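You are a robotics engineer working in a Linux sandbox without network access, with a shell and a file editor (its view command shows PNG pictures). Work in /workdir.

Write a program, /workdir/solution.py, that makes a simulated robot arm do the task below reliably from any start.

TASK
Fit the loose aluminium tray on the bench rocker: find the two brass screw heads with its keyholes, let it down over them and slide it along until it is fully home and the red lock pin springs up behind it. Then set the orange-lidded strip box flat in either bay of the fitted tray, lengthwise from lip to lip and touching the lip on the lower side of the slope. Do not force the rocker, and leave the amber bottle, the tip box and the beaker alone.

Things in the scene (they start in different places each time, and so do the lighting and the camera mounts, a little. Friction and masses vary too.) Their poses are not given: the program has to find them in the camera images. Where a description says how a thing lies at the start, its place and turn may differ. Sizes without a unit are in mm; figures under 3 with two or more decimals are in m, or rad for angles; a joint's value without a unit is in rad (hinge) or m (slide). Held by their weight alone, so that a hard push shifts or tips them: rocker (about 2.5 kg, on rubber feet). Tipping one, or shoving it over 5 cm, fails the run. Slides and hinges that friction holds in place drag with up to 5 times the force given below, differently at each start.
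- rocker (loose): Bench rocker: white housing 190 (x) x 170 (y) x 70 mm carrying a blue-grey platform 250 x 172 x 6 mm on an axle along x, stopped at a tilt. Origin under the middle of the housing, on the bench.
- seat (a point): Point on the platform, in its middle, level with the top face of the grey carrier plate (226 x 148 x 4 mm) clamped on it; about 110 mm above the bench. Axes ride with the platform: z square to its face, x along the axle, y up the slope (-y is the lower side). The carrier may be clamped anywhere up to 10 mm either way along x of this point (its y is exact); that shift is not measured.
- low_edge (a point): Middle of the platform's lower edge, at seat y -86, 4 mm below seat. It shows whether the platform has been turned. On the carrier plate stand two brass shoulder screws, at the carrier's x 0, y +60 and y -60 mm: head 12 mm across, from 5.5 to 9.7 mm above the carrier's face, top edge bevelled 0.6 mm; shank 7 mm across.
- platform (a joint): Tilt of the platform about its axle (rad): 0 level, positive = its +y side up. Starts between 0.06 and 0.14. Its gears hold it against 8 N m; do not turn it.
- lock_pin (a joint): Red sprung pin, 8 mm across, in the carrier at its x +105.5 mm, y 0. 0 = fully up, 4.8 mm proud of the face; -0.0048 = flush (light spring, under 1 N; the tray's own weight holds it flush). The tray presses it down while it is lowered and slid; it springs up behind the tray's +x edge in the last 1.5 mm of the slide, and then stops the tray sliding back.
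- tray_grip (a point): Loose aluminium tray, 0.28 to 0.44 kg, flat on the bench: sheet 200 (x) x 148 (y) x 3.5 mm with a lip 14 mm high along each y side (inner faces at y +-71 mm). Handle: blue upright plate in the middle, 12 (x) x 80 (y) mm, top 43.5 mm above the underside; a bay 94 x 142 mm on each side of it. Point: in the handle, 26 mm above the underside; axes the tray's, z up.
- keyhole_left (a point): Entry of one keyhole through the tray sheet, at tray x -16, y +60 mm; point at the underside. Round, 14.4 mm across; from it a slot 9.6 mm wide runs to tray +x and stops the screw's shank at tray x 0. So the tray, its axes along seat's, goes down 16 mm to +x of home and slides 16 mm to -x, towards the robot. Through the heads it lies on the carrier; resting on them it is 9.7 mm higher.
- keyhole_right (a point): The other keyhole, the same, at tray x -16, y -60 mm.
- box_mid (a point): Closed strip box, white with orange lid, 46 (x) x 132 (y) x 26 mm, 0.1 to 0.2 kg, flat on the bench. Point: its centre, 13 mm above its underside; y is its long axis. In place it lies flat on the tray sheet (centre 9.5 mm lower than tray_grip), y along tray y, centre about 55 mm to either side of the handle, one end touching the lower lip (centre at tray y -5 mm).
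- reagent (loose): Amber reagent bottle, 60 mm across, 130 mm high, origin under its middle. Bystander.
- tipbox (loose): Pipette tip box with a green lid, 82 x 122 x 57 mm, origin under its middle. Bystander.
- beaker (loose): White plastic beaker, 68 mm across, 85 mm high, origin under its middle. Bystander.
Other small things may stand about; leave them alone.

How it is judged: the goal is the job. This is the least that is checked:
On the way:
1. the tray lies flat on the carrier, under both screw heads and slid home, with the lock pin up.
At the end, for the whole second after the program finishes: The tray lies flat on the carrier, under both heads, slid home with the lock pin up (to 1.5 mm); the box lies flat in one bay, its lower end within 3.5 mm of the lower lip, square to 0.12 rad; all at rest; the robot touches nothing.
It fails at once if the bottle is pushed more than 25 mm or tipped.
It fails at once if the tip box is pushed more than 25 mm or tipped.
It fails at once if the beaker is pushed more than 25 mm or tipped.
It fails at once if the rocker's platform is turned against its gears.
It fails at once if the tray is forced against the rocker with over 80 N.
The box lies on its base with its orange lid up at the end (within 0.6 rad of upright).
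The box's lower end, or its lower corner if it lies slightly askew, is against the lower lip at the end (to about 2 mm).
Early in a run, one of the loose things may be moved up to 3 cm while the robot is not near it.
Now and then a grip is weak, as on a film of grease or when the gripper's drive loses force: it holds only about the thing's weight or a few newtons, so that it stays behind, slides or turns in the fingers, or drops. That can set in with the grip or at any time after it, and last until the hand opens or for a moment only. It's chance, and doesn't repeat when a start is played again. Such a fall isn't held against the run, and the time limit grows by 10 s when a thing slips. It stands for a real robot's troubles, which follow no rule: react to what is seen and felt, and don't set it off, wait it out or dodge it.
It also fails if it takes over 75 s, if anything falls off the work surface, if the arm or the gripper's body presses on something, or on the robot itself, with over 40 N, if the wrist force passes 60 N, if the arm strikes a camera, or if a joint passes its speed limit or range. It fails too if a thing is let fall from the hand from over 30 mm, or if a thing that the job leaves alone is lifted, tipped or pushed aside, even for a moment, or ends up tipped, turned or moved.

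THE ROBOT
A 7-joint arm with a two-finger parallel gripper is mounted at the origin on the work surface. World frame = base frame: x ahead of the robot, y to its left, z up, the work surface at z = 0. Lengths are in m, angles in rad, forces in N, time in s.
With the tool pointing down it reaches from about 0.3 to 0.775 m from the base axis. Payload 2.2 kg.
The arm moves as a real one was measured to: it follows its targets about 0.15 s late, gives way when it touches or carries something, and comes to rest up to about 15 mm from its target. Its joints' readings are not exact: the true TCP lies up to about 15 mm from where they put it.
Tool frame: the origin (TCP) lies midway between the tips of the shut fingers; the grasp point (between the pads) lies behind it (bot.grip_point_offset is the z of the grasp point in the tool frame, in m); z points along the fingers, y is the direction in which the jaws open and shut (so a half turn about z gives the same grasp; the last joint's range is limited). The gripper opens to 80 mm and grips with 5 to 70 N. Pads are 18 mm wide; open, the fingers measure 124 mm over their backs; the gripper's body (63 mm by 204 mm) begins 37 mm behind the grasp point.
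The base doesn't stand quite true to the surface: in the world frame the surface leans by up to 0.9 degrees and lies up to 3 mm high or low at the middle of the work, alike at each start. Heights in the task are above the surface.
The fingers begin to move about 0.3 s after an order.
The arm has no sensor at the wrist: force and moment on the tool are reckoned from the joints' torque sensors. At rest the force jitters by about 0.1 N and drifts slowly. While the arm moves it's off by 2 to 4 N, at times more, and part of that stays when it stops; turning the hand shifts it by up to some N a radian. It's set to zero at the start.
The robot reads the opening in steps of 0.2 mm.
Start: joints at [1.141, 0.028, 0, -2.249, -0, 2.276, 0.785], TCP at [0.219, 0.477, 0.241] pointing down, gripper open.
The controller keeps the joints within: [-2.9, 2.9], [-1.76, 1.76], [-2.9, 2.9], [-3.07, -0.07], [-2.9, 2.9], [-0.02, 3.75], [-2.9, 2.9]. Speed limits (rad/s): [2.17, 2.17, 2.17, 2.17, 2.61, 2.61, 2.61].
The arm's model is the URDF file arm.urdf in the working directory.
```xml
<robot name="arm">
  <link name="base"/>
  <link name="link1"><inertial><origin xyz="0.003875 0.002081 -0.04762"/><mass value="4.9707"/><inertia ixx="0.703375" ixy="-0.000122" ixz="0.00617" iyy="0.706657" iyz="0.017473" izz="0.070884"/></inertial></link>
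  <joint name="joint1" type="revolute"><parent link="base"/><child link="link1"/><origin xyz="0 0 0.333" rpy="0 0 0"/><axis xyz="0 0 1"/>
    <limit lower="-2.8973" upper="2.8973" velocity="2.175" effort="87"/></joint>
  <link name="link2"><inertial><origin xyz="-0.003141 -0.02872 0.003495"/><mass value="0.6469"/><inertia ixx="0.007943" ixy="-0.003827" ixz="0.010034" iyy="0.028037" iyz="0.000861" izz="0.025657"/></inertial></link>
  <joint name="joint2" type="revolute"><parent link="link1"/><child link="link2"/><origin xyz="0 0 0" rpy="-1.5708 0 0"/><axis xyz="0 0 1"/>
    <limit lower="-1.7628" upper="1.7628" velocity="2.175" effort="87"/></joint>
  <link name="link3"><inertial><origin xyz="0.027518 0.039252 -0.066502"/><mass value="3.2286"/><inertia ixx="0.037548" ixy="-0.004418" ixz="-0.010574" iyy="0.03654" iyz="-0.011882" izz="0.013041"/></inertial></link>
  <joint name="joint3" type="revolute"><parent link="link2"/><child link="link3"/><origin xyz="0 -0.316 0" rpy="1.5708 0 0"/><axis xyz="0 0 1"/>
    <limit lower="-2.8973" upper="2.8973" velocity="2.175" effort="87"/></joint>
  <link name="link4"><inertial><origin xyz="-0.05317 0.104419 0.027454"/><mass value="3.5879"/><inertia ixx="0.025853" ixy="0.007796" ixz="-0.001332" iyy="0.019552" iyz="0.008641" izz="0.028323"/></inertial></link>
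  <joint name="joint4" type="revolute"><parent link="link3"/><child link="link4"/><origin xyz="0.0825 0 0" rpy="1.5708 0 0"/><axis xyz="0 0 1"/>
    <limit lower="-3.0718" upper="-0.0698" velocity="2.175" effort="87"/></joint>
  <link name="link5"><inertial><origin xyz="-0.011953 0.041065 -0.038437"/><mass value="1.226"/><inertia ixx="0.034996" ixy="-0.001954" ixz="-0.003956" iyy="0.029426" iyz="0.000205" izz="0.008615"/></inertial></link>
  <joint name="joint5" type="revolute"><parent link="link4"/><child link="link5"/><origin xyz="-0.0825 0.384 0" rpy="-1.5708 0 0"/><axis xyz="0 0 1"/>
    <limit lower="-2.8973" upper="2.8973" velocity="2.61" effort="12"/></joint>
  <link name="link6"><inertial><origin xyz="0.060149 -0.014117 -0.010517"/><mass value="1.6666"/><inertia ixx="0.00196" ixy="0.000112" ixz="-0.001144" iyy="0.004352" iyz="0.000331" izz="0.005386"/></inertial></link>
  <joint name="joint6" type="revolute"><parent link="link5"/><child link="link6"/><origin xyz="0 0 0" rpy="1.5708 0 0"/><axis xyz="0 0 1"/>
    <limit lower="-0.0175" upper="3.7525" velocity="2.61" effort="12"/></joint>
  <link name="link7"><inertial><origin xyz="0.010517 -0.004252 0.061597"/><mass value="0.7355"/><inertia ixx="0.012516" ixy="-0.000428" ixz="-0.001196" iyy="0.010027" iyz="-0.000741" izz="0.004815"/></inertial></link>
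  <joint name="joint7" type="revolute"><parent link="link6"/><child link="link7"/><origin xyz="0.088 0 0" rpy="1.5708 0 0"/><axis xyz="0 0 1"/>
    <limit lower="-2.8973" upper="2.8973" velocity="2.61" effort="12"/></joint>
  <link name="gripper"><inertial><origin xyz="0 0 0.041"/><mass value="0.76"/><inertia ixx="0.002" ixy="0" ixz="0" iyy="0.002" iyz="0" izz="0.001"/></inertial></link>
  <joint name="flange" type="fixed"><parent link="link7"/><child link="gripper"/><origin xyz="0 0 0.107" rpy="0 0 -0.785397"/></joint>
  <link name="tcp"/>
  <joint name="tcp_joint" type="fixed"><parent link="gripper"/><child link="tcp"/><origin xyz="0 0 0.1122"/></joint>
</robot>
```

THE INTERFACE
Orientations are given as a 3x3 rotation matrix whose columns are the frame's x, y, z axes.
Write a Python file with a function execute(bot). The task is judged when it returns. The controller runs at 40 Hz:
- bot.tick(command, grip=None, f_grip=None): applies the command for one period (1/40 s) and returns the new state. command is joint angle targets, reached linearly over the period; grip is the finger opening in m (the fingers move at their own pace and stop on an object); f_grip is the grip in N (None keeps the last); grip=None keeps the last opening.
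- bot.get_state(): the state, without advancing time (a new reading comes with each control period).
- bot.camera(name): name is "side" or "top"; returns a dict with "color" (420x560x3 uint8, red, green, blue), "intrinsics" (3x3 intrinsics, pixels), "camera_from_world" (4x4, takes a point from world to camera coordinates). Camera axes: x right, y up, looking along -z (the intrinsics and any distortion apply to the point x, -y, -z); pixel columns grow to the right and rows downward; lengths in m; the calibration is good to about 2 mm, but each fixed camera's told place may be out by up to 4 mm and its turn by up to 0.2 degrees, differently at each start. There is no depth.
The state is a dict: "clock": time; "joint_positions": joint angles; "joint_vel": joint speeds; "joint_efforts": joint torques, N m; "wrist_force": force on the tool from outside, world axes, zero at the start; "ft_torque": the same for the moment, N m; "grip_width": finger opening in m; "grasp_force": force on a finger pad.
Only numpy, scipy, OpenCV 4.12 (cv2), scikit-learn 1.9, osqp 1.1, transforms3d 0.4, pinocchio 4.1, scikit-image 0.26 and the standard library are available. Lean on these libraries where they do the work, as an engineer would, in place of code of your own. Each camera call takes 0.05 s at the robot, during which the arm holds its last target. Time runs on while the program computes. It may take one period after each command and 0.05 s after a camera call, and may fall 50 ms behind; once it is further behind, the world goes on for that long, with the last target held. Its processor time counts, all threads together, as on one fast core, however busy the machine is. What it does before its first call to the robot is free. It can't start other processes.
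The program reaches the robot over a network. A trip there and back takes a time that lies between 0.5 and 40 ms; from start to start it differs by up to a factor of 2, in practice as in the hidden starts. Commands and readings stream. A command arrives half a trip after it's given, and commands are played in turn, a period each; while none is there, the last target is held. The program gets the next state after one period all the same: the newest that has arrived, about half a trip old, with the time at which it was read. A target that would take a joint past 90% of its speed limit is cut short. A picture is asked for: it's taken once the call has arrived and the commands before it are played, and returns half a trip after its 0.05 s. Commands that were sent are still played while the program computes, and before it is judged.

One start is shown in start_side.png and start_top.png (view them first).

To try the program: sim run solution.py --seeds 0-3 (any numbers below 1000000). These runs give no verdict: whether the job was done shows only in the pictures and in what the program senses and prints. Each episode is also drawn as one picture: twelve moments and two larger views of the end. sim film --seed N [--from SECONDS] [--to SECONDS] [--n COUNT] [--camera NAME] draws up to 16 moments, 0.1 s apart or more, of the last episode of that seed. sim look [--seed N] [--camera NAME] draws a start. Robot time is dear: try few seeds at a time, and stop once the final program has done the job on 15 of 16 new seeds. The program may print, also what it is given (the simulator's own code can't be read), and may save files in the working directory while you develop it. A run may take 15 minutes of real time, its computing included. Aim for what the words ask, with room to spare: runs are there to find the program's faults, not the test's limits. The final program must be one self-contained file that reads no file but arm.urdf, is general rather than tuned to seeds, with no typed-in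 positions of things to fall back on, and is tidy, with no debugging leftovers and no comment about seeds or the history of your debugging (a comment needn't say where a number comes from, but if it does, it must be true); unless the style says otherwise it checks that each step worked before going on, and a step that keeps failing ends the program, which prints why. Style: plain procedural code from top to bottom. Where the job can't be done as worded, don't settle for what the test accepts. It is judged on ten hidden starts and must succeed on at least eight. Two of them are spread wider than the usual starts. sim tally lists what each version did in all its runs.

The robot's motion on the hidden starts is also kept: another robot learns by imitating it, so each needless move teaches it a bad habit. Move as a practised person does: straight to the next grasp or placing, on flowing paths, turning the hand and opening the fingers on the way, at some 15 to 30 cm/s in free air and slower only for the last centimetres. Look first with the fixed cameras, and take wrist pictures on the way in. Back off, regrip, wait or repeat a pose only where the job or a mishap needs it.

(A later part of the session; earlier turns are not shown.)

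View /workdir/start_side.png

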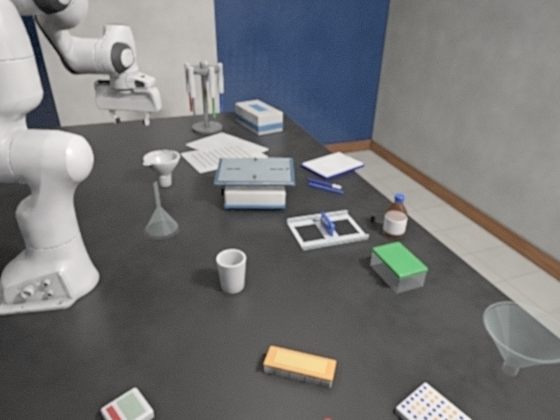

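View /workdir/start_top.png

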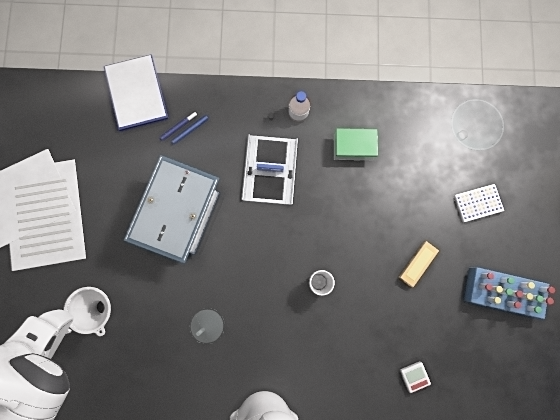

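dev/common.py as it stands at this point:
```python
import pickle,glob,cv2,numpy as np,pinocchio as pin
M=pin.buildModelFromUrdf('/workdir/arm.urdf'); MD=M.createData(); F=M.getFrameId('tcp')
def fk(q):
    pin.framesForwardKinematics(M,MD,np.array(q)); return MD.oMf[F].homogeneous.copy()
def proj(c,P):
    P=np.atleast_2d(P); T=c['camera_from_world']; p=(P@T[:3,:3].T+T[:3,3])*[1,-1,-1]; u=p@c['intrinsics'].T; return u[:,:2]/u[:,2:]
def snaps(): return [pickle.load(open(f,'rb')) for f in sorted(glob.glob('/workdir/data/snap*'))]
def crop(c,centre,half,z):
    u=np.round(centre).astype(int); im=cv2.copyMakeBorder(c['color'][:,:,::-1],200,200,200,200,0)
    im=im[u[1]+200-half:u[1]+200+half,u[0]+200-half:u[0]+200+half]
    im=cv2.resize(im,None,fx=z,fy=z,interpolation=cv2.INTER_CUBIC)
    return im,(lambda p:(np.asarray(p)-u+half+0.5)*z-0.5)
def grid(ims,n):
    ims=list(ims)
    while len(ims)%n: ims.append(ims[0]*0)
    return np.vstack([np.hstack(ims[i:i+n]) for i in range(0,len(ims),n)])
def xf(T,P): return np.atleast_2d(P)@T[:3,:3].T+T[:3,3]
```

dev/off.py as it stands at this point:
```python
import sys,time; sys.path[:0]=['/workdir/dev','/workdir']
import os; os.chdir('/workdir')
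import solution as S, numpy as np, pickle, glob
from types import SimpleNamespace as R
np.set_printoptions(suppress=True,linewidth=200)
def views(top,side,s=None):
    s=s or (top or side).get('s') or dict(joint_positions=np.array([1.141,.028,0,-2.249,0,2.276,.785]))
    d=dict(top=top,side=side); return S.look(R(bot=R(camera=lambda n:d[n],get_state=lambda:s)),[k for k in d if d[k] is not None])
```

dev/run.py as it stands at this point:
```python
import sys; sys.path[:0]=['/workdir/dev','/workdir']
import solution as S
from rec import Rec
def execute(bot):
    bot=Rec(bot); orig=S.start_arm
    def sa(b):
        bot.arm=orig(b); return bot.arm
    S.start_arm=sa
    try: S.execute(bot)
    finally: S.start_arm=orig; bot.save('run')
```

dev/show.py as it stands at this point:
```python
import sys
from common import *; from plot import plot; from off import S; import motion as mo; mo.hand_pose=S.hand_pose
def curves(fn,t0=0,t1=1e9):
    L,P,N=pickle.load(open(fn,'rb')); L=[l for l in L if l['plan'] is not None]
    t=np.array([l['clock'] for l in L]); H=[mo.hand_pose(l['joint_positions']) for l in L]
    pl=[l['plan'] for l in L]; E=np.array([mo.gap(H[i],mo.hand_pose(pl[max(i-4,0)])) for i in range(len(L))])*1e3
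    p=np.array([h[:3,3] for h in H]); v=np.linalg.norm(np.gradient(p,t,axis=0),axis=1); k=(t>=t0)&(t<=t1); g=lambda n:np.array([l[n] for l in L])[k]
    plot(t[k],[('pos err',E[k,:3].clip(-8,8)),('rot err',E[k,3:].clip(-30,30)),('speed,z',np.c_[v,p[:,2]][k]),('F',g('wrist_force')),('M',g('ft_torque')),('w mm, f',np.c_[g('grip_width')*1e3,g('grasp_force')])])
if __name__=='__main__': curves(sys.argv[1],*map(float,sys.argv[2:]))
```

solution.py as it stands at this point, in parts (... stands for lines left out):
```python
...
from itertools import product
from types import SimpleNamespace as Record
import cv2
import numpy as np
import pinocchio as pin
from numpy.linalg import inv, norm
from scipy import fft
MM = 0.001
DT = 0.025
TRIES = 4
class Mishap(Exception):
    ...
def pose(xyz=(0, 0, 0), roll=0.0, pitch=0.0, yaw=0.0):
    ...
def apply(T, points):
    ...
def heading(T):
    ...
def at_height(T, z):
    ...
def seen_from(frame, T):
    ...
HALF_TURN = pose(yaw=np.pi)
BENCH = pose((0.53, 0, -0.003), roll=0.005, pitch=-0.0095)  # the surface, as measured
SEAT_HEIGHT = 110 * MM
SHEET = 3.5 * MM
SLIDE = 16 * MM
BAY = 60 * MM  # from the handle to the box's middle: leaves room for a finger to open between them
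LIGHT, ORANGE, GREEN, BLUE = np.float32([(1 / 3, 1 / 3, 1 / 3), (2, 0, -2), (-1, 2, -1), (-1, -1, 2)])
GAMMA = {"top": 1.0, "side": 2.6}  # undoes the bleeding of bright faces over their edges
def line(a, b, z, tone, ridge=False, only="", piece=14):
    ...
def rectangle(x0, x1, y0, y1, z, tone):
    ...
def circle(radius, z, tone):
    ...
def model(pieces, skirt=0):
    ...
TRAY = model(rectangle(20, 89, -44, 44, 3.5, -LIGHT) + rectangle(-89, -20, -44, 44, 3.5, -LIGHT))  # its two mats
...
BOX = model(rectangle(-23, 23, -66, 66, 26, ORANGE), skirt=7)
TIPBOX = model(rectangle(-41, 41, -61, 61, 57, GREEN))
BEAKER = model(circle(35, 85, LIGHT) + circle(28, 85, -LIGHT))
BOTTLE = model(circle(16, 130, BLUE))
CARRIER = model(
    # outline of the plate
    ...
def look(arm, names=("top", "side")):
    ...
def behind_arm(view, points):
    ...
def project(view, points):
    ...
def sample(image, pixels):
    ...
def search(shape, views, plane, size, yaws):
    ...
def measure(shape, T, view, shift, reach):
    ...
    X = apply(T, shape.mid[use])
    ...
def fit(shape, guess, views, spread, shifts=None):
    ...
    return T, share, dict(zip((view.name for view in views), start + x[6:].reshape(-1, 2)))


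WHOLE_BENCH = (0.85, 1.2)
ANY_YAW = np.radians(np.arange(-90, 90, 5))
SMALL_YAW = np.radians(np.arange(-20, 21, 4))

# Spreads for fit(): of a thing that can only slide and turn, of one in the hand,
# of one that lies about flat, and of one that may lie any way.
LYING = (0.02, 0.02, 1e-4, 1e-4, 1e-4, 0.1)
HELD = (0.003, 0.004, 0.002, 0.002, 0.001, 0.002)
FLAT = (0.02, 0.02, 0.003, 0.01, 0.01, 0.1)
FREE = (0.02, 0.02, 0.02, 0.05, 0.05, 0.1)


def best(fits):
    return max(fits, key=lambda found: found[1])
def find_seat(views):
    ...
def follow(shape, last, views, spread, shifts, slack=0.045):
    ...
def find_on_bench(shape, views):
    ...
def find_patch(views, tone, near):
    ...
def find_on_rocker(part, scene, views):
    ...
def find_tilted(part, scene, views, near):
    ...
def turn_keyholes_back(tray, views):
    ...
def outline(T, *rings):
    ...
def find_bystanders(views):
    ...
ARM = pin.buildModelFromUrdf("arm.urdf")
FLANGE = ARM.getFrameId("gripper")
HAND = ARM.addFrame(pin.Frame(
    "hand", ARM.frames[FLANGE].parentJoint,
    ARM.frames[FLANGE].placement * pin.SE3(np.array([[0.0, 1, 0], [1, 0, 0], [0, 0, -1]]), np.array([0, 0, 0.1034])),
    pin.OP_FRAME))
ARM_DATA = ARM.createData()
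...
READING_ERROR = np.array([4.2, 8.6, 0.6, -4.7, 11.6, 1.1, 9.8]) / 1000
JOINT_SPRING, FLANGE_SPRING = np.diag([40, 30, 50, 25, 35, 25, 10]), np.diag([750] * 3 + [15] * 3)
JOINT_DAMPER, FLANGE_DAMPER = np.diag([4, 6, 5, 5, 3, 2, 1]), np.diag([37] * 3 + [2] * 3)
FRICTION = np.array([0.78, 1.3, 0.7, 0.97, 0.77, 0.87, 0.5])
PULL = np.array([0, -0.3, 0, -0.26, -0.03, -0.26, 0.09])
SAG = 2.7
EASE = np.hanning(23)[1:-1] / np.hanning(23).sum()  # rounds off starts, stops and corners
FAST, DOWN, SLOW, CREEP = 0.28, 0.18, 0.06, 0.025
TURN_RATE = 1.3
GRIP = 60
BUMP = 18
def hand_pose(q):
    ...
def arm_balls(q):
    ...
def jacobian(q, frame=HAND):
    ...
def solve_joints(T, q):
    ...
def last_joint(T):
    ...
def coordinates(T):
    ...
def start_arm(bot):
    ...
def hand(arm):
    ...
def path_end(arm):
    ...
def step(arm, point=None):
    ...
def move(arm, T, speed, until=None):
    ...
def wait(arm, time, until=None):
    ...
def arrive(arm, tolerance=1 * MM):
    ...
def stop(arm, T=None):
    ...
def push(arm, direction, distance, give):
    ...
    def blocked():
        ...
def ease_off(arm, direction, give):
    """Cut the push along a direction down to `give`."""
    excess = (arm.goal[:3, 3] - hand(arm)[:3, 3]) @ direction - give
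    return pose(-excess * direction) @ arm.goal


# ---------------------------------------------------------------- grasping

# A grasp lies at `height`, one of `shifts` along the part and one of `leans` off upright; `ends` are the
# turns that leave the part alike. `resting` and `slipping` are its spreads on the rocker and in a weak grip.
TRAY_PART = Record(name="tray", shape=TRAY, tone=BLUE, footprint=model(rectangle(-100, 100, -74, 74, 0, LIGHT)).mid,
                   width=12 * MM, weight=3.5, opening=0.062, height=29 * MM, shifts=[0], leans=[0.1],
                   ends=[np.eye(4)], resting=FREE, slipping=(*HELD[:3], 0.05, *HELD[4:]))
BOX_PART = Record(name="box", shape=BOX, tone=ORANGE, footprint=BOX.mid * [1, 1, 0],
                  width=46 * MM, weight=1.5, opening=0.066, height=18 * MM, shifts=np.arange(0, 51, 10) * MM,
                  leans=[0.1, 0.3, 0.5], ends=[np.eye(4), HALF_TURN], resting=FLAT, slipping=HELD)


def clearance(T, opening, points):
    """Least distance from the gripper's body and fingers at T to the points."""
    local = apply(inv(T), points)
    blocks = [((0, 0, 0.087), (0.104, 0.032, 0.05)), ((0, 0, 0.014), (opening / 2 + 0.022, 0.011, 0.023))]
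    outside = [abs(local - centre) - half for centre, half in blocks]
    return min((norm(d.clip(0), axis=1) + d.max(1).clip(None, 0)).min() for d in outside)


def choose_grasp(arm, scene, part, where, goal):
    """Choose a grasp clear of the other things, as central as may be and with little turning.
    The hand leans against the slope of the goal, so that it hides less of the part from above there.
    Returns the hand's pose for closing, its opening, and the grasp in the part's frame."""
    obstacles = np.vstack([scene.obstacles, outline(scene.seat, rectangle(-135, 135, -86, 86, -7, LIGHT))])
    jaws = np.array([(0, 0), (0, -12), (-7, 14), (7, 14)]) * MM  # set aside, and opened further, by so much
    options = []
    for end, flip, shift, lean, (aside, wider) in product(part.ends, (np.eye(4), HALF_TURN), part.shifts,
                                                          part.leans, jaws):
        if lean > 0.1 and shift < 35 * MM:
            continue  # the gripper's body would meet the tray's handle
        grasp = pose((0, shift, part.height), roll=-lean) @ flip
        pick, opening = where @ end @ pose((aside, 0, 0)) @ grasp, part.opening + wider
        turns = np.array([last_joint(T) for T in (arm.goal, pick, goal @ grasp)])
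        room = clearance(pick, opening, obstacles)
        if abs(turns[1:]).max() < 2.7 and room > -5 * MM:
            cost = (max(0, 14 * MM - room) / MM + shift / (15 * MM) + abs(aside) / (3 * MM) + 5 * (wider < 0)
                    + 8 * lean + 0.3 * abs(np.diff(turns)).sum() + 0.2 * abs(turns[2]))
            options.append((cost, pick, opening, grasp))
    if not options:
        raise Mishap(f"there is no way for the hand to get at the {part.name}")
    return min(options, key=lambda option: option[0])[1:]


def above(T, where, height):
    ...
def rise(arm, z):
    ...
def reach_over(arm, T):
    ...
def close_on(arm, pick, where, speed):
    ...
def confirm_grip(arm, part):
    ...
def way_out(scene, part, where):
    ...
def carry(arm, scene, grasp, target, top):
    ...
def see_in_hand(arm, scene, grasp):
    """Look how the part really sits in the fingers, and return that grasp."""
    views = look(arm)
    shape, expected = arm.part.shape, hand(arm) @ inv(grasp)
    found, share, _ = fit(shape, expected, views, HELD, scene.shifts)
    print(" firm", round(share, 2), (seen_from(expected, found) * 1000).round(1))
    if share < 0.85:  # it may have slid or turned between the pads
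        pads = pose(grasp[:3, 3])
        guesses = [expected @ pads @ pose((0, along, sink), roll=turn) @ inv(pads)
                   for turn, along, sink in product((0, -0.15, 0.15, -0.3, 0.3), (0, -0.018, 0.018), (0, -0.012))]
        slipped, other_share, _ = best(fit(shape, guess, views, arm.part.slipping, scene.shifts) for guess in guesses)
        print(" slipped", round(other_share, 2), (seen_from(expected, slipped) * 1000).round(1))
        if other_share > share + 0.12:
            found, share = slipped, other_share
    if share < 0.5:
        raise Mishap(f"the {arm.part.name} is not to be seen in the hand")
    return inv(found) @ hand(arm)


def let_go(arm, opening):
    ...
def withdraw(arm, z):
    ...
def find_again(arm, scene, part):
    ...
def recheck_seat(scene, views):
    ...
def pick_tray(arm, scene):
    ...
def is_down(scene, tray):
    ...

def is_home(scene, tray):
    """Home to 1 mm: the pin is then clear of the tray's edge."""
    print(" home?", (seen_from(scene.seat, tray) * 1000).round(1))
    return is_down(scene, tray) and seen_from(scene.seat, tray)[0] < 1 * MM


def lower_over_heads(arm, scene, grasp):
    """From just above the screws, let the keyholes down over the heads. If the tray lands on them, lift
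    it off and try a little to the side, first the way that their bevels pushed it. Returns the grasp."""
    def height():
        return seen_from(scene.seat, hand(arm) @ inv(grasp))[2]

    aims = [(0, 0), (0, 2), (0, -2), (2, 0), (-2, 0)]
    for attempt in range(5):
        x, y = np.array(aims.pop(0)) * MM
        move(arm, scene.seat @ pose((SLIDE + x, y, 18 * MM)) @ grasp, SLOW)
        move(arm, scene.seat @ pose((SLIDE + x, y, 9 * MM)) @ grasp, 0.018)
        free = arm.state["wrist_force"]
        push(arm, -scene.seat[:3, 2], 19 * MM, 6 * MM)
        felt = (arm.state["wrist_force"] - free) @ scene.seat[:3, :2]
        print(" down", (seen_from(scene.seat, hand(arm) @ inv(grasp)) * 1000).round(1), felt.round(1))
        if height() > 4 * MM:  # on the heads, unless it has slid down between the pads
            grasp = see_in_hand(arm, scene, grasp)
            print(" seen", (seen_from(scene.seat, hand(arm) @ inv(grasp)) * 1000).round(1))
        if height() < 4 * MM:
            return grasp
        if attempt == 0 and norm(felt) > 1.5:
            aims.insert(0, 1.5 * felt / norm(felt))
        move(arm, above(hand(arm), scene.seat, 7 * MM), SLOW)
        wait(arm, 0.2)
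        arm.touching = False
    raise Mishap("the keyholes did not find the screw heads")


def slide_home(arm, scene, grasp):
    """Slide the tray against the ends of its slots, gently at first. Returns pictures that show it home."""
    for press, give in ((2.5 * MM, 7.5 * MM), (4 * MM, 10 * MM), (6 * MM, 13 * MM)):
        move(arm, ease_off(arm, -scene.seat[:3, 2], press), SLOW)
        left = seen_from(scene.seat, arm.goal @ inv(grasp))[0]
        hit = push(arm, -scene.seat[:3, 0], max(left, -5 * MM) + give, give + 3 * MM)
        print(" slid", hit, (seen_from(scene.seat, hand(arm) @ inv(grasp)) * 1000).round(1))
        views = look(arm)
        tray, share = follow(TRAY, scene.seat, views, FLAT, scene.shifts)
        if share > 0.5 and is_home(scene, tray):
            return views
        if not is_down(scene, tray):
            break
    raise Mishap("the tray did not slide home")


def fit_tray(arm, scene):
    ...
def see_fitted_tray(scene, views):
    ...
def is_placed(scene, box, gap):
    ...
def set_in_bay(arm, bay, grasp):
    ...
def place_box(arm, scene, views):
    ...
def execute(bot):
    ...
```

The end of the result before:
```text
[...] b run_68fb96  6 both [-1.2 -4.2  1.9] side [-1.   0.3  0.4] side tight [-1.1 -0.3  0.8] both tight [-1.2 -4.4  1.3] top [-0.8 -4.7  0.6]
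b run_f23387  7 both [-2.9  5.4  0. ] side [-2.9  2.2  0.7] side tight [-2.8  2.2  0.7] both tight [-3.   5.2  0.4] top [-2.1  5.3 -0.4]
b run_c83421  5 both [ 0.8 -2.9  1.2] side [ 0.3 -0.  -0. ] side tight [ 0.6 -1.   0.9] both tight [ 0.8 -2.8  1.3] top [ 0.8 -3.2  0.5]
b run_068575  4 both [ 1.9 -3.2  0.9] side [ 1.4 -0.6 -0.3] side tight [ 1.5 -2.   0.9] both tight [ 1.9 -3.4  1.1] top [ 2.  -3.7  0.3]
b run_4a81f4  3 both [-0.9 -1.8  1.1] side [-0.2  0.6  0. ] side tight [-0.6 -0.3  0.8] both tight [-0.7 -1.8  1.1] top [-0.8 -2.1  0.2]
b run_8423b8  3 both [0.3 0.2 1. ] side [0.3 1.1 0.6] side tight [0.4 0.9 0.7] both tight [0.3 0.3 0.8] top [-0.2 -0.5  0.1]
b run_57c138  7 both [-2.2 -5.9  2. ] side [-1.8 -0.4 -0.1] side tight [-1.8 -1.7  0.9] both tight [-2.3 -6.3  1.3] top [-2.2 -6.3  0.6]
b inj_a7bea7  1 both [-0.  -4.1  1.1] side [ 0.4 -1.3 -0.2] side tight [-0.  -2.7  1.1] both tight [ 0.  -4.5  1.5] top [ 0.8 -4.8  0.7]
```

```bash
cd /workdir/dev; cat > t22.py <<'E'
from common import *; from off import *
q0=np.array([.3,.1,0,-2.2,0,2.3,.785])
def vis(shape,T,grasp,v):
    Hs=[T@grasp,T@grasp@S.HALF_TURN]; H=min(Hs,key=lambda h:abs(S.last_joint(h))); q=q0.copy(); q[6]=S.last_joint(H)
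    for _ in range(5): q=S.solve_joints(H,q)
    v.arm=S.arm_balls(q); ye=abs(shape.half[:,0])>1e-6
    return int((~S.behind_arm(v,S.apply(T,shape.mid[ye]))).sum())
for k,sn in enumerate(snaps()):
    v=views(*sn[:2]) if isinstance(sn,(list,tuple)) else views(sn['top'],sn['side'])
    seat,_=S.find_seat(v)
    bay=min((S.pose((x,0,S.SHEET)) for x in (-S.BAY,S.BAY)),key=lambda T:abs(np.linalg.norm((seat@T)[:2,3])-.5))
    print(k,S.seen_from(np.eye(4),seat)[[0,1,3,5]].round(2),[vis(S.TRAY,seat@S.pose((.016,0,.021)),S.pose((0,0,.029),roll=-l),v[0]) for l in (.1,.15,.2,.25)],
      [vis(S.BOX,seat@bay@S.pose((0,0,.025)),S.pose((0,s,.018),roll=-l),v[0]) for s,l in ((0,.1),(0.01,.1),(0,.15),(0,.2))])
print(v[0].eye,v[1].eye)
E
python t22.py
```

```text
0 [0.45 0.27 0.09 0.36] [4, 4, 5, 8] [3, 3, 3, 3]
1 [ 0.58  0.15  0.13 -0.39] [3, 3, 3, 3] [0, 1, 0, 1]
2 [0.46 0.28 0.07 0.06] [4, 4, 5, 8] [3, 3, 3, 3]
3 [ 0.54  0.33  0.11 -0.34] [4, 4, 5, 8] [1, 2, 2, 3]
4 [ 0.55  0.23  0.12 -0.32] [3, 3, 3, 4] [0, 1, 0, 1]
5 [ 0.55  0.15  0.08 -0.17] [4, 4, 4, 4] [1, 2, 1, 2]
6 [0.45 0.23 0.14 0.23] [4, 4, 4, 4] [3, 3, 3, 3]
7 [ 0.54  0.14  0.09 -0.22] [4, 4, 4, 4] [1, 2, 1, 2]
8 [0.51 0.32 0.12 0.22] [4, 4, 6, 8] [3, 3, 3, 3]
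9 [ 0.55  0.21  0.15 -0.1 ] [4, 4, 4, 4] [2, 3, 2, 3]
10 [ 0.53  0.17  0.11 -0.28] [4, 4, 4, 4] [2, 2, 2, 2]
11 [ 0.51  0.22  0.1  -0.26] [4, 4, 4, 4] [1, 2, 1, 2]
12 [ 0.57  0.15  0.08 -0.38] [3, 3, 3, 4] [0, 1, 0, 1]
13 [ 0.57  0.2   0.08 -0.19] [4, 4, 4, 5] [2, 2, 2, 3]
14 [0.47 0.31 0.13 0.29] [4, 4, 5, 8] [3, 3, 3, 3]
15 [ 0.53  0.25  0.12 -0.36] [4, 3, 4, 4] [0, 1, 1, 1]
16 [ 0.49  0.29  0.08 -0.11] [4, 4, 4, 6] [2, 3, 3, 3]
17 [ 0.47  0.33  0.12 -0.12] [4, 4, 4, 8] [2, 3, 3, 3]
18 [ 0.45  0.3   0.15 -0.33] [4, 4, 4, 4] [1, 1, 1, 2]
19 [ 0.56  0.16  0.1  -0.35] [4, 4, 4, 4] [1, 1, 1, 1]
20 [ 0.56  0.16  0.13 -0.33] [4, 3, 3, 3] [1, 1, 1, 1]
21 [0.6  0.14 0.1  0.02] [1, 4, 4, 4] [2, 3, 2, 3]
22 [0.46 0.12 0.1  0.12] [4, 4, 4, 4] [3, 3, 3, 3]
23 [ 0.54  0.24  0.12 -0.31] [4, 4, 4, 4] [1, 1, 1, 1]
24 [0.5  0.27 0.11 0.01] [4, 4, 4, 5] [2, 3, 3, 3]
25 [ 0.41  0.21  0.07 -0.1 ] [4, 4, 4, 4] [2, 3, 3, 3]
26 [ 0.6   0.1   0.14 -0.14] [0, 1, 3, 3] [1, 2, 1, 1]
27 [0.55 0.14 0.13 0.17] [0, 4, 4, 4] [3, 3, 3, 3]
28 [ 0.48  0.31  0.07 -0.37] [4, 4, 4, 6] [1, 2, 2, 3]
29 [ 0.45  0.21  0.07 -0.19] [4, 4, 4, 4] [2, 3, 2, 3]
30 [0.5  0.17 0.13 0.08] [4, 4, 4, 4] [3, 3, 3, 3]
31 [ 0.6   0.1   0.12 -0.02] [0, 1, 3, 3] [2, 2, 2, 2]
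32 [ 0.54  0.21  0.12 -0.14] [4, 4, 4, 4] [2, 3, 2, 2]
33 [ 0.5   0.24  0.12 -0.2 ] [4, 4, 4, 4] [2, 2, 2, 2]
34 [0.5  0.12 0.07 0.36] [4, 4, 4, 5] [3, 3, 3, 3]
35 [0.54 0.17 0.11 0.12] [4, 4, 4, 4] [3, 3, 3, 3]
36 [ 0.55  0.27  0.13 -0.08] [4, 4, 4, 5] [2, 2, 2, 3]
37 [0.46 0.32 0.09 0.16] [4, 4, 6, 8] [3, 3, 3, 3]
38 [0.5  0.1  0.15 0.11] [0, 1, 4, 4] [3, 3, 3, 3]
39 [ 0.52  0.15  0.12 -0.15] [4, 4, 4, 4] [2, 2, 2, 2]
[ 0.37498316 -0.01749292  1.2446662 ] [ 0.1734203  -0.95548557  0.66607559]
```

```bash
cd /workdir; python - <<'E'
s=open('solution.py').read()
def rep(a,b):
    global s
    assert s.count(a)==1,a
    s=s.replace(a,b)
def between(a,b,new):
    global s
    i=s.index(a); j=s.index(b) if b else len(s); s=s[:i]+new+s[j:]
rep("HELD = (0.003, 0.004, 0.002, 0.002, 0.001, 0.002)","HELD = (0.003, 0.004, 0.001, 0.002, 0.001, 0.002)\nSLIPPED = (0.003, 0.004, 0.003, 0.05, 0.001, 0.002)")
rep("""# Spreads for fit(): of a thing that can only slide and turn, of one in the hand,
# of one that lies about flat, and of one that may lie any way.""","""# Spreads for fit(): of a thing that can only slide and turn, of one held firmly, of one that has
# slipped between the pads, of one that lies about flat, and of one that may lie any way.""")
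between("# A grasp lies at","def clearance",'''# A grasp lies at `height`, one of `shifts` along the part and one of `leans` off upright; `ends` are the
# turns that leave the part alike. `resting` and `slipped` are its spreads on the rocker and in a weak grip.
TRAY_PART = Record(name="tray", shape=TRAY, tone=BLUE, footprint=model(rectangle(-100, 100, -74, 74, 0, LIGHT)).mid,
                   width=12 * MM, weight=3.5, opening=0.062, height=29 * MM, shifts=[0], leans=[0.2],
                   ends=[np.eye(4)], resting=FREE, slipped=SLIPPED)
BOX_PART = Record(name="box", shape=BOX, tone=ORANGE, footprint=BOX.mid * [1, 1, 0],
                  width=46 * MM, weight=1.5, opening=0.066, height=18 * MM, shifts=np.arange(0, 51, 10) * MM,
                  leans=[0.2, 0.35, 0.5], ends=[np.eye(4), HALF_TURN], resting=FLAT, slipped=HELD)


''')
rep("arm.part.slipping","arm.part.slipped")
rep("if lean > 0.1 and shift","if lean > 0.2 and shift")
between("def lower_over_heads","def slide_home",'''def lower_over_heads(arm, scene, grasp):
    """From just above the screws, let the keyholes down over the heads. If the tray lands
    on them, lift it off and try a little to the side. Returns the grasp as last seen."""
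    def height():
        return seen_from(scene.seat, hand(arm) @ inv(grasp))[2]

    for x, y in np.array([(0, 0), (0, 2), (0, -2), (-1.7, -1), (-1.7, 1), (1.7, 1), (1.7, -1)]) * MM:
        move(arm, scene.seat @ pose((SLIDE + x, y, 18 * MM)) @ grasp, SLOW)
        move(arm, scene.seat @ pose((SLIDE + x, y, 9 * MM)) @ grasp, 0.018)
        push(arm, -scene.seat[:3, 2], 19 * MM, 6 * MM)
        print(" down", (seen_from(scene.seat, hand(arm) @ inv(grasp)) * 1000).round(1))
        if height() > 4 * MM:  # on the heads, unless it has slid down between the pads
            grasp = see_in_hand(arm, scene, grasp)
            print(" seen", (seen_from(scene.seat, hand(arm) @ inv(grasp)) * 1000).round(1))
        if height() < 4 * MM:
            return grasp
        move(arm, above(hand(arm), scene.seat, 7 * MM), SLOW)
        wait(arm, 0.2)
        arm.touching = False
    raise Mishap("the keyholes did not find the screw heads")


''')
open('solution.py','w').write(s)
E
sim run dev/run.py --seeds 27-30 | grep -v drawn
```

```text
seed 27: ran (31.47 s, 0.37 s of it while the program computed)
  peaks (forces smoothed over 0.04 s; joint_speed as a share of its limit): {'wrist_N': 5.71, 'joint_speed': 0.48}
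  printed:
     tray 0.96 [-0.   0.1 -0.  -0.   0.  -2.5]
     seat 0.99 [ 0.1 -0.  -0.   0.   0.   0.3]
     firm 0.91 [-1.2 -4.5  1.  -0.9  0.1 -0.3]
     down [15.5 -0.3  0.3 -0.1  0.2 -0.1]
     slid False [-2.5  0.3  0.5  2.1 -7.   5.8]
     home? [ -2.3   0.2   0.6 -14.2  -0.5  -0.1]
     box grasp [ 0.     0.     0.018 -0.2   -0.     0.   ] 0.066
     fitted 1.0 [-0.6  0.7 -0.1  0.   0.1  0.5]
    16.3 s: the box slipped out of the fingers
     bench 1.0 [ 0.376 -0.324 -0.006]
     fitted 1.0 [-0.7  0.7 -0.1  0.   0.   0.3]
     placed? [-160.3 -458.6  -47.  -128.7   64.5  921.6]
     box grasp [ 0.     0.     0.018 -0.2   -0.     0.   ] 0.066
     fitted 1.0 [-0.6  0.7 -0.1  0.   0.1  0.5]
     firm 0.96 [ 0.3 -0.4  0.5 -0.1 -0.  -0.1]
     box down [ 0.  -0.1 -0.5  0.3 -0.9  0.2]
     box slid [ 1.  -5.8 -0.   1.8 -4.1  0. ] 2.7
     last tray 0.81 [-1.6 -1.5  0.3  0.2  3.4 23. ]
     end 1.0
     placed? [-58.8  -2.3   3.1   0.1   1.6  11.3]
    27.2 s: the box does not lie against the lower lip
     bench 0.3 [ 0.603  0.289 -0.001]
     flat 1.0 [ 0.008  0.097  0.115  0.138 -0.01  -0.131]
     fitted 0.82 [-0.8  0.1  0.   0.   0.4  2.7]
     placed? [-58.9  -5.9   5.4  -0.3   0.3   7.1]
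    Done: the tray is home and the box lies against its lower lip.
    log data/run_a7bea7.pkl
seed 28: ran (26.1 s, 0.25 s of it while the program computed)
  peaks (forces smoothed over 0.04 s; joint_speed as a share of its limit): {'wrist_N': 6.21, 'joint_speed': 0.34}
  printed:
     tray 0.93 [-18.5  -0.2   0.2  -0.    0.   -0.5]
     seat 0.8 [-0.1 -0.  -0.  -0.  -0.  -0. ]
     firm 1.0 [-3.  -4.8  1.2 -0.7  0.1 -0.2]
     down [16.5 -0.2  1.   0.2  0.1  0.9]
     slid False [-0.7  0.6  1.   3.9 -3.3  2.7]
     home? [ -0.4  -0.    1.7 -10.5   3.8   8.9]
     box grasp [ 0.     0.     0.018 -0.2   -0.     0.   ] 0.066
     fitted 1.0 [-0.5  1.5 -0.1  0.   0.   0.5]
     firm 1.0 [-2.7 -0.8  0.3 -0.2 -0.  -0.2]
     box down [-0.1  0.  -0.7  1.1  0.1  0.2]
     box slid [ 0.5 -5.8 -0.2  5.1 -3.2 -1.1] 2.6
     last tray 0.69 [-0.   0.9 -0.   0.   0.2  2.6]
     end 1.0
     placed? [-59.7  -5.7   3.6  -0.   -0.2  -2.4]
    Done: the tray is home and the box lies against its lower lip.
    log data/run_48b983.pkl
seed 29: ran (24.68 s, 0.26 s of it while the program computed)
  peaks (forces smoothed over 0.04 s; joint_speed as a share of its limit): {'wrist_N': 7.3, 'joint_speed': 0.3}
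  printed:
     tray 0.93 [27.9  4.   0.  -0.  -0.  -4. ]
     seat 0.94 [-0.   0.  -0.  -0.  -0.  -0.3]
     firm 0.97 [ 0.3  0.   0.5 -0.5 -0.   0. ]
     down [16.  -0.1  0.2 -0.3 -0.4 -0.1]
     slid False [-0.4  0.3  0.5  5.9 -7.6  1.7]
     home? [-0.3 -0.4  1.6 -3.1 -0.3  7.1]
     box grasp [ 0.     0.     0.018 -0.2   -0.     0.   ] 0.066
     fitted 1.0 [-0.3  0.8 -0.  -0.  -0.2 -2.6]
     firm 1.0 [ 0.1 -1.   0.2  0.  -0.  -0.1]
     box down [-0.  -0.4 -0.9  0.1 -0.8  0.4]
     box slid [ 0.2 -5.7 -0.7  3.  -3.4 -0.4] 2.7
     last tray 0.75 [ 0.3  0.3  0.  -0.  -0.3 -4. ]
     end 1.0
     placed? [60.1 -5.9  3.6 -0.  -0.2 -2. ]
    Done: the tray is home and the box lies against its lower lip.
    log data/run_1aa279.pkl
seed 30: ran (24.98 s, 0.27 s of it while the program computed)
  peaks (forces smoothed over 0.04 s; joint_speed as a share of its limit): {'wrist_N': 8.77, 'joint_speed': 0.32}
  printed:
     tray 1.0 [-0.1 -0.   0.  -0.  -0.  -0.7]
     seat 1.0 [ 0.   0.1 -0.  -0.  -0.1 -1. ]
     firm 0.97 [-1.9 -3.5  0.7 -0.5  0.1 -0.3]
     down [16.1 -0.2  0.2 -0.8 -1.8 -0.5]
     slid False [-1.5  0.5  0.6  2.9 -9.   5.8]
     home? [-1.7 -0.3  1.4 -7.6  0.8  9. ]
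     box grasp [ 0.     0.     0.018 -0.2   -0.     0.   ] 0.066
     fitted 1.0 [-0.5  0.4 -0.  -0.  -0.1 -0.7]
     firm 0.93 [-0.3 -2.3  1.  -0.2  0.   0. ]
     box down [ 0.  -0.3 -0.2 -0.3 -1.5  0. ]
     box slid [ 1.1 -6.1  0.2  0.9 -4.   0.6] 2.4
     last tray 0.87 [-0.7 -0.5  0.1  0.1  1.3  9.6]
     end 1.0
     placed? [-59.7  -6.6   3.7   0.2   2.7  20. ]
    Done: the tray is home and the box lies against its lower lip.
    log data/run_aa4b8b.pkl
4 run
```

```bash
cd /workdir/dev; cat > t23.py <<'E'
from common import *; from off import *
q0=np.array([.3,.1,0,-2.2,0,2.3,.785])
def vis(shape,T,H,v):
    H=min([H,H@S.HALF_TURN],key=lambda h:abs(S.last_joint(h))); q=q0.copy(); q[6]=S.last_joint(H)
    for _ in range(5): q=S.solve_joints(H,q)
    v.arm=S.arm_balls(q); ye=abs(shape.half[:,0])>1e-6
    return int((~S.behind_arm(v,S.apply(T,shape.mid[ye]))).sum())
R=[]
for k,sn in enumerate(snaps()):
    v=views(*sn[:2]) if isinstance(sn,(list,tuple)) else views(sn['top'],sn['side'])
    seat,_=S.find_seat(v)
    bay=min((S.pose((x,0,S.SHEET)) for x in (-S.BAY,S.BAY)),key=lambda T:abs(np.linalg.norm((seat@T)[:2,3])-.5))
    B=seat@bay@S.pose((0,-.005,0)); H=B@S.pose((0,0,.018),roll=-.2)
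    R.append([vis(S.BOX,B,S.at_height(S.pose(d*seat[:3,1])@H,seat[2,3]+z),v[0]) for d,z in ((0,.095),(.03,.095),(.05,.095),(.07,.095),(.07,.11),(.1,.11))])
R=np.array(R); print(R.T)
E
python t23.py; python show.py /workdir/data/run_1aa279.pkl
```

View /tmp/p.png

```text
[[3 1 3 3 2 2 3 3 3 3 3 3 2 3 3 3 3 3 3 3 1 3 3 3 3 3 1 3 3 3 3 1 3 3 3 3 3 3 3 3]
 [3 3 3 3 3 3 3 3 3 3 3 3 3 3 3 3 3 3 3 3 3 3 3 3 3 3 3 3 3 3 3 3 3 3 3 3 3 3 3 3]
 [3 3 3 3 3 3 3 3 3 3 3 3 3 3 3 3 3 3 3 3 3 3 3 3 3 3 3 3 3 3 3 3 3 3 3 3 3 3 3 3]
 [4 3 5 4 3 3 5 3 3 3 3 3 3 3 4 3 4 4 4 3 3 3 3 3 3 3 3 3 4 3 4 3 3 3 4 3 3 4 3 3]
 [5 3 5 5 3 3 5 3 4 3 3 3 3 3 5 3 5 5 4 3 3 3 3 3 3 3 3 3 5 3 4 3 3 4 6 3 3 5 3 3]
 [6 3 6 6 4 4 6 4 6 6 5 6 4 6 6 6 6 6 6 5 3 4 5 5 6 6 3 5 6 6 6 3 5 6 6 5 6 6 5 4]]
```

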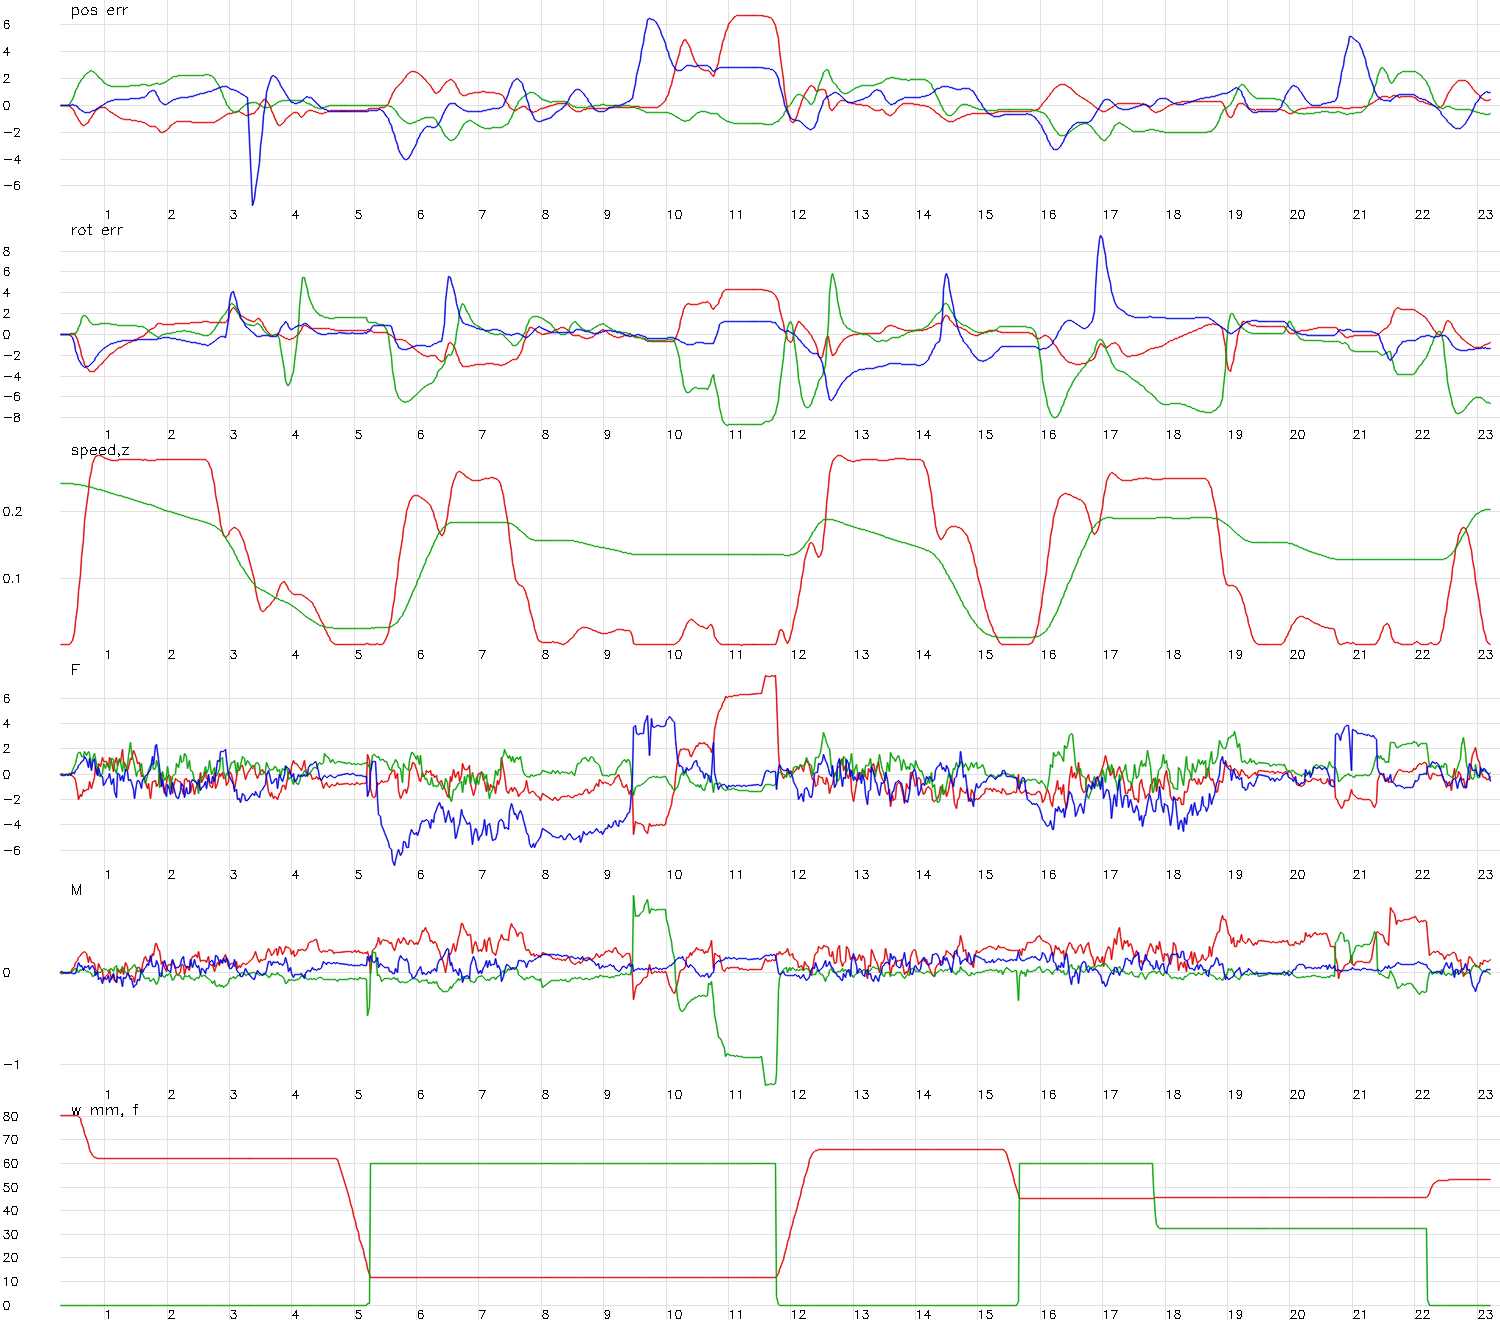

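```bash
cd /workdir/dev; cat > t24.py <<'E'
from common import *; from off import S
import os
for f in sorted(glob.glob('/workdir/data/run_*.pkl'),key=os.path.getmtime):
    L,P,N=pickle.load(open(f,'rb'))
    t=np.array([l['clock'] for l in L]); g=np.array([l['grasp_force'] for l in L]); w=np.array([l['grip_width'] for l in L]); c=np.array([l['grip'] for l in L])
    held=np.convolve((c==0)&(g>1)&(w>.008),np.ones(9),'same')>8.5
    out=f[-10:-4]+' min grip %.0f'%g[held].min()
    if len(P)>8:
        k=(t>P[6]['s']['clock'])&(t<P[7]['s']['clock']); LL=[l for l,a in zip(L,k) if a]
        H=np.array([S.hand_pose(l['joint_positions'])[:3,3].copy() for l in LL]); F=np.array([l['wrist_force'] for l in LL])
        d=H[0]-H[-1]; d[2]=0
        if len(H)>60:
            d=H[-45]-H[-1]; d[2]=0; d/=np.linalg.norm(d)+1e-9; x=(H-H[-1])@d*1e3; m=(x<9)&(x>3)&(np.arange(len(x))>len(x)-60)
            if m.any(): out+='  sliding %.1f N, at stop %.1f N'%((F[m]@d).mean(),F[-1]@d)
    print(out)
E
python t24.py
```

```text
bd427d min grip 36  sliding -0.2 N, at stop 5.9 N
247380 min grip 60  sliding 5.7 N, at stop 9.9 N
f97216 min grip 60  sliding 5.1 N, at stop 13.4 N
4e03dc min grip 60  sliding 2.7 N, at stop 8.1 N
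f48dab min grip 60  sliding 2.2 N, at stop 9.8 N
65c1f4 min grip 60  sliding 1.1 N, at stop 7.1 N
09f20d min grip 60
c09d9d min grip 60
5a2fea min grip 36
6b7642 min grip 60
a6d625 min grip 60
e752d8 min grip 60
68fb96 min grip 60  sliding 1.3 N, at stop 6.0 N
57c138 min grip 60  sliding 2.8 N, at stop 6.7 N
4a81f4 min grip 60  sliding 0.2 N, at stop 3.6 N
f23387 min grip 60  sliding 1.6 N, at stop 5.0 N
c83421 min grip 60  sliding 2.6 N, at stop 6.7 N
068575 min grip 47  sliding 0.7 N, at stop 4.3 N
8423b8 min grip 60  sliding 5.0 N, at stop 6.7 N
36f476 min grip 60
aa4b8b min grip 60  sliding 0.4 N, at stop 3.0 N
48b983 min grip 60  sliding 1.0 N, at stop 4.5 N
1aa279 min grip 32  sliding 2.5 N, at stop 6.5 N
a7bea7 min grip 10  sliding -3.6 N, at stop -0.8 N
```

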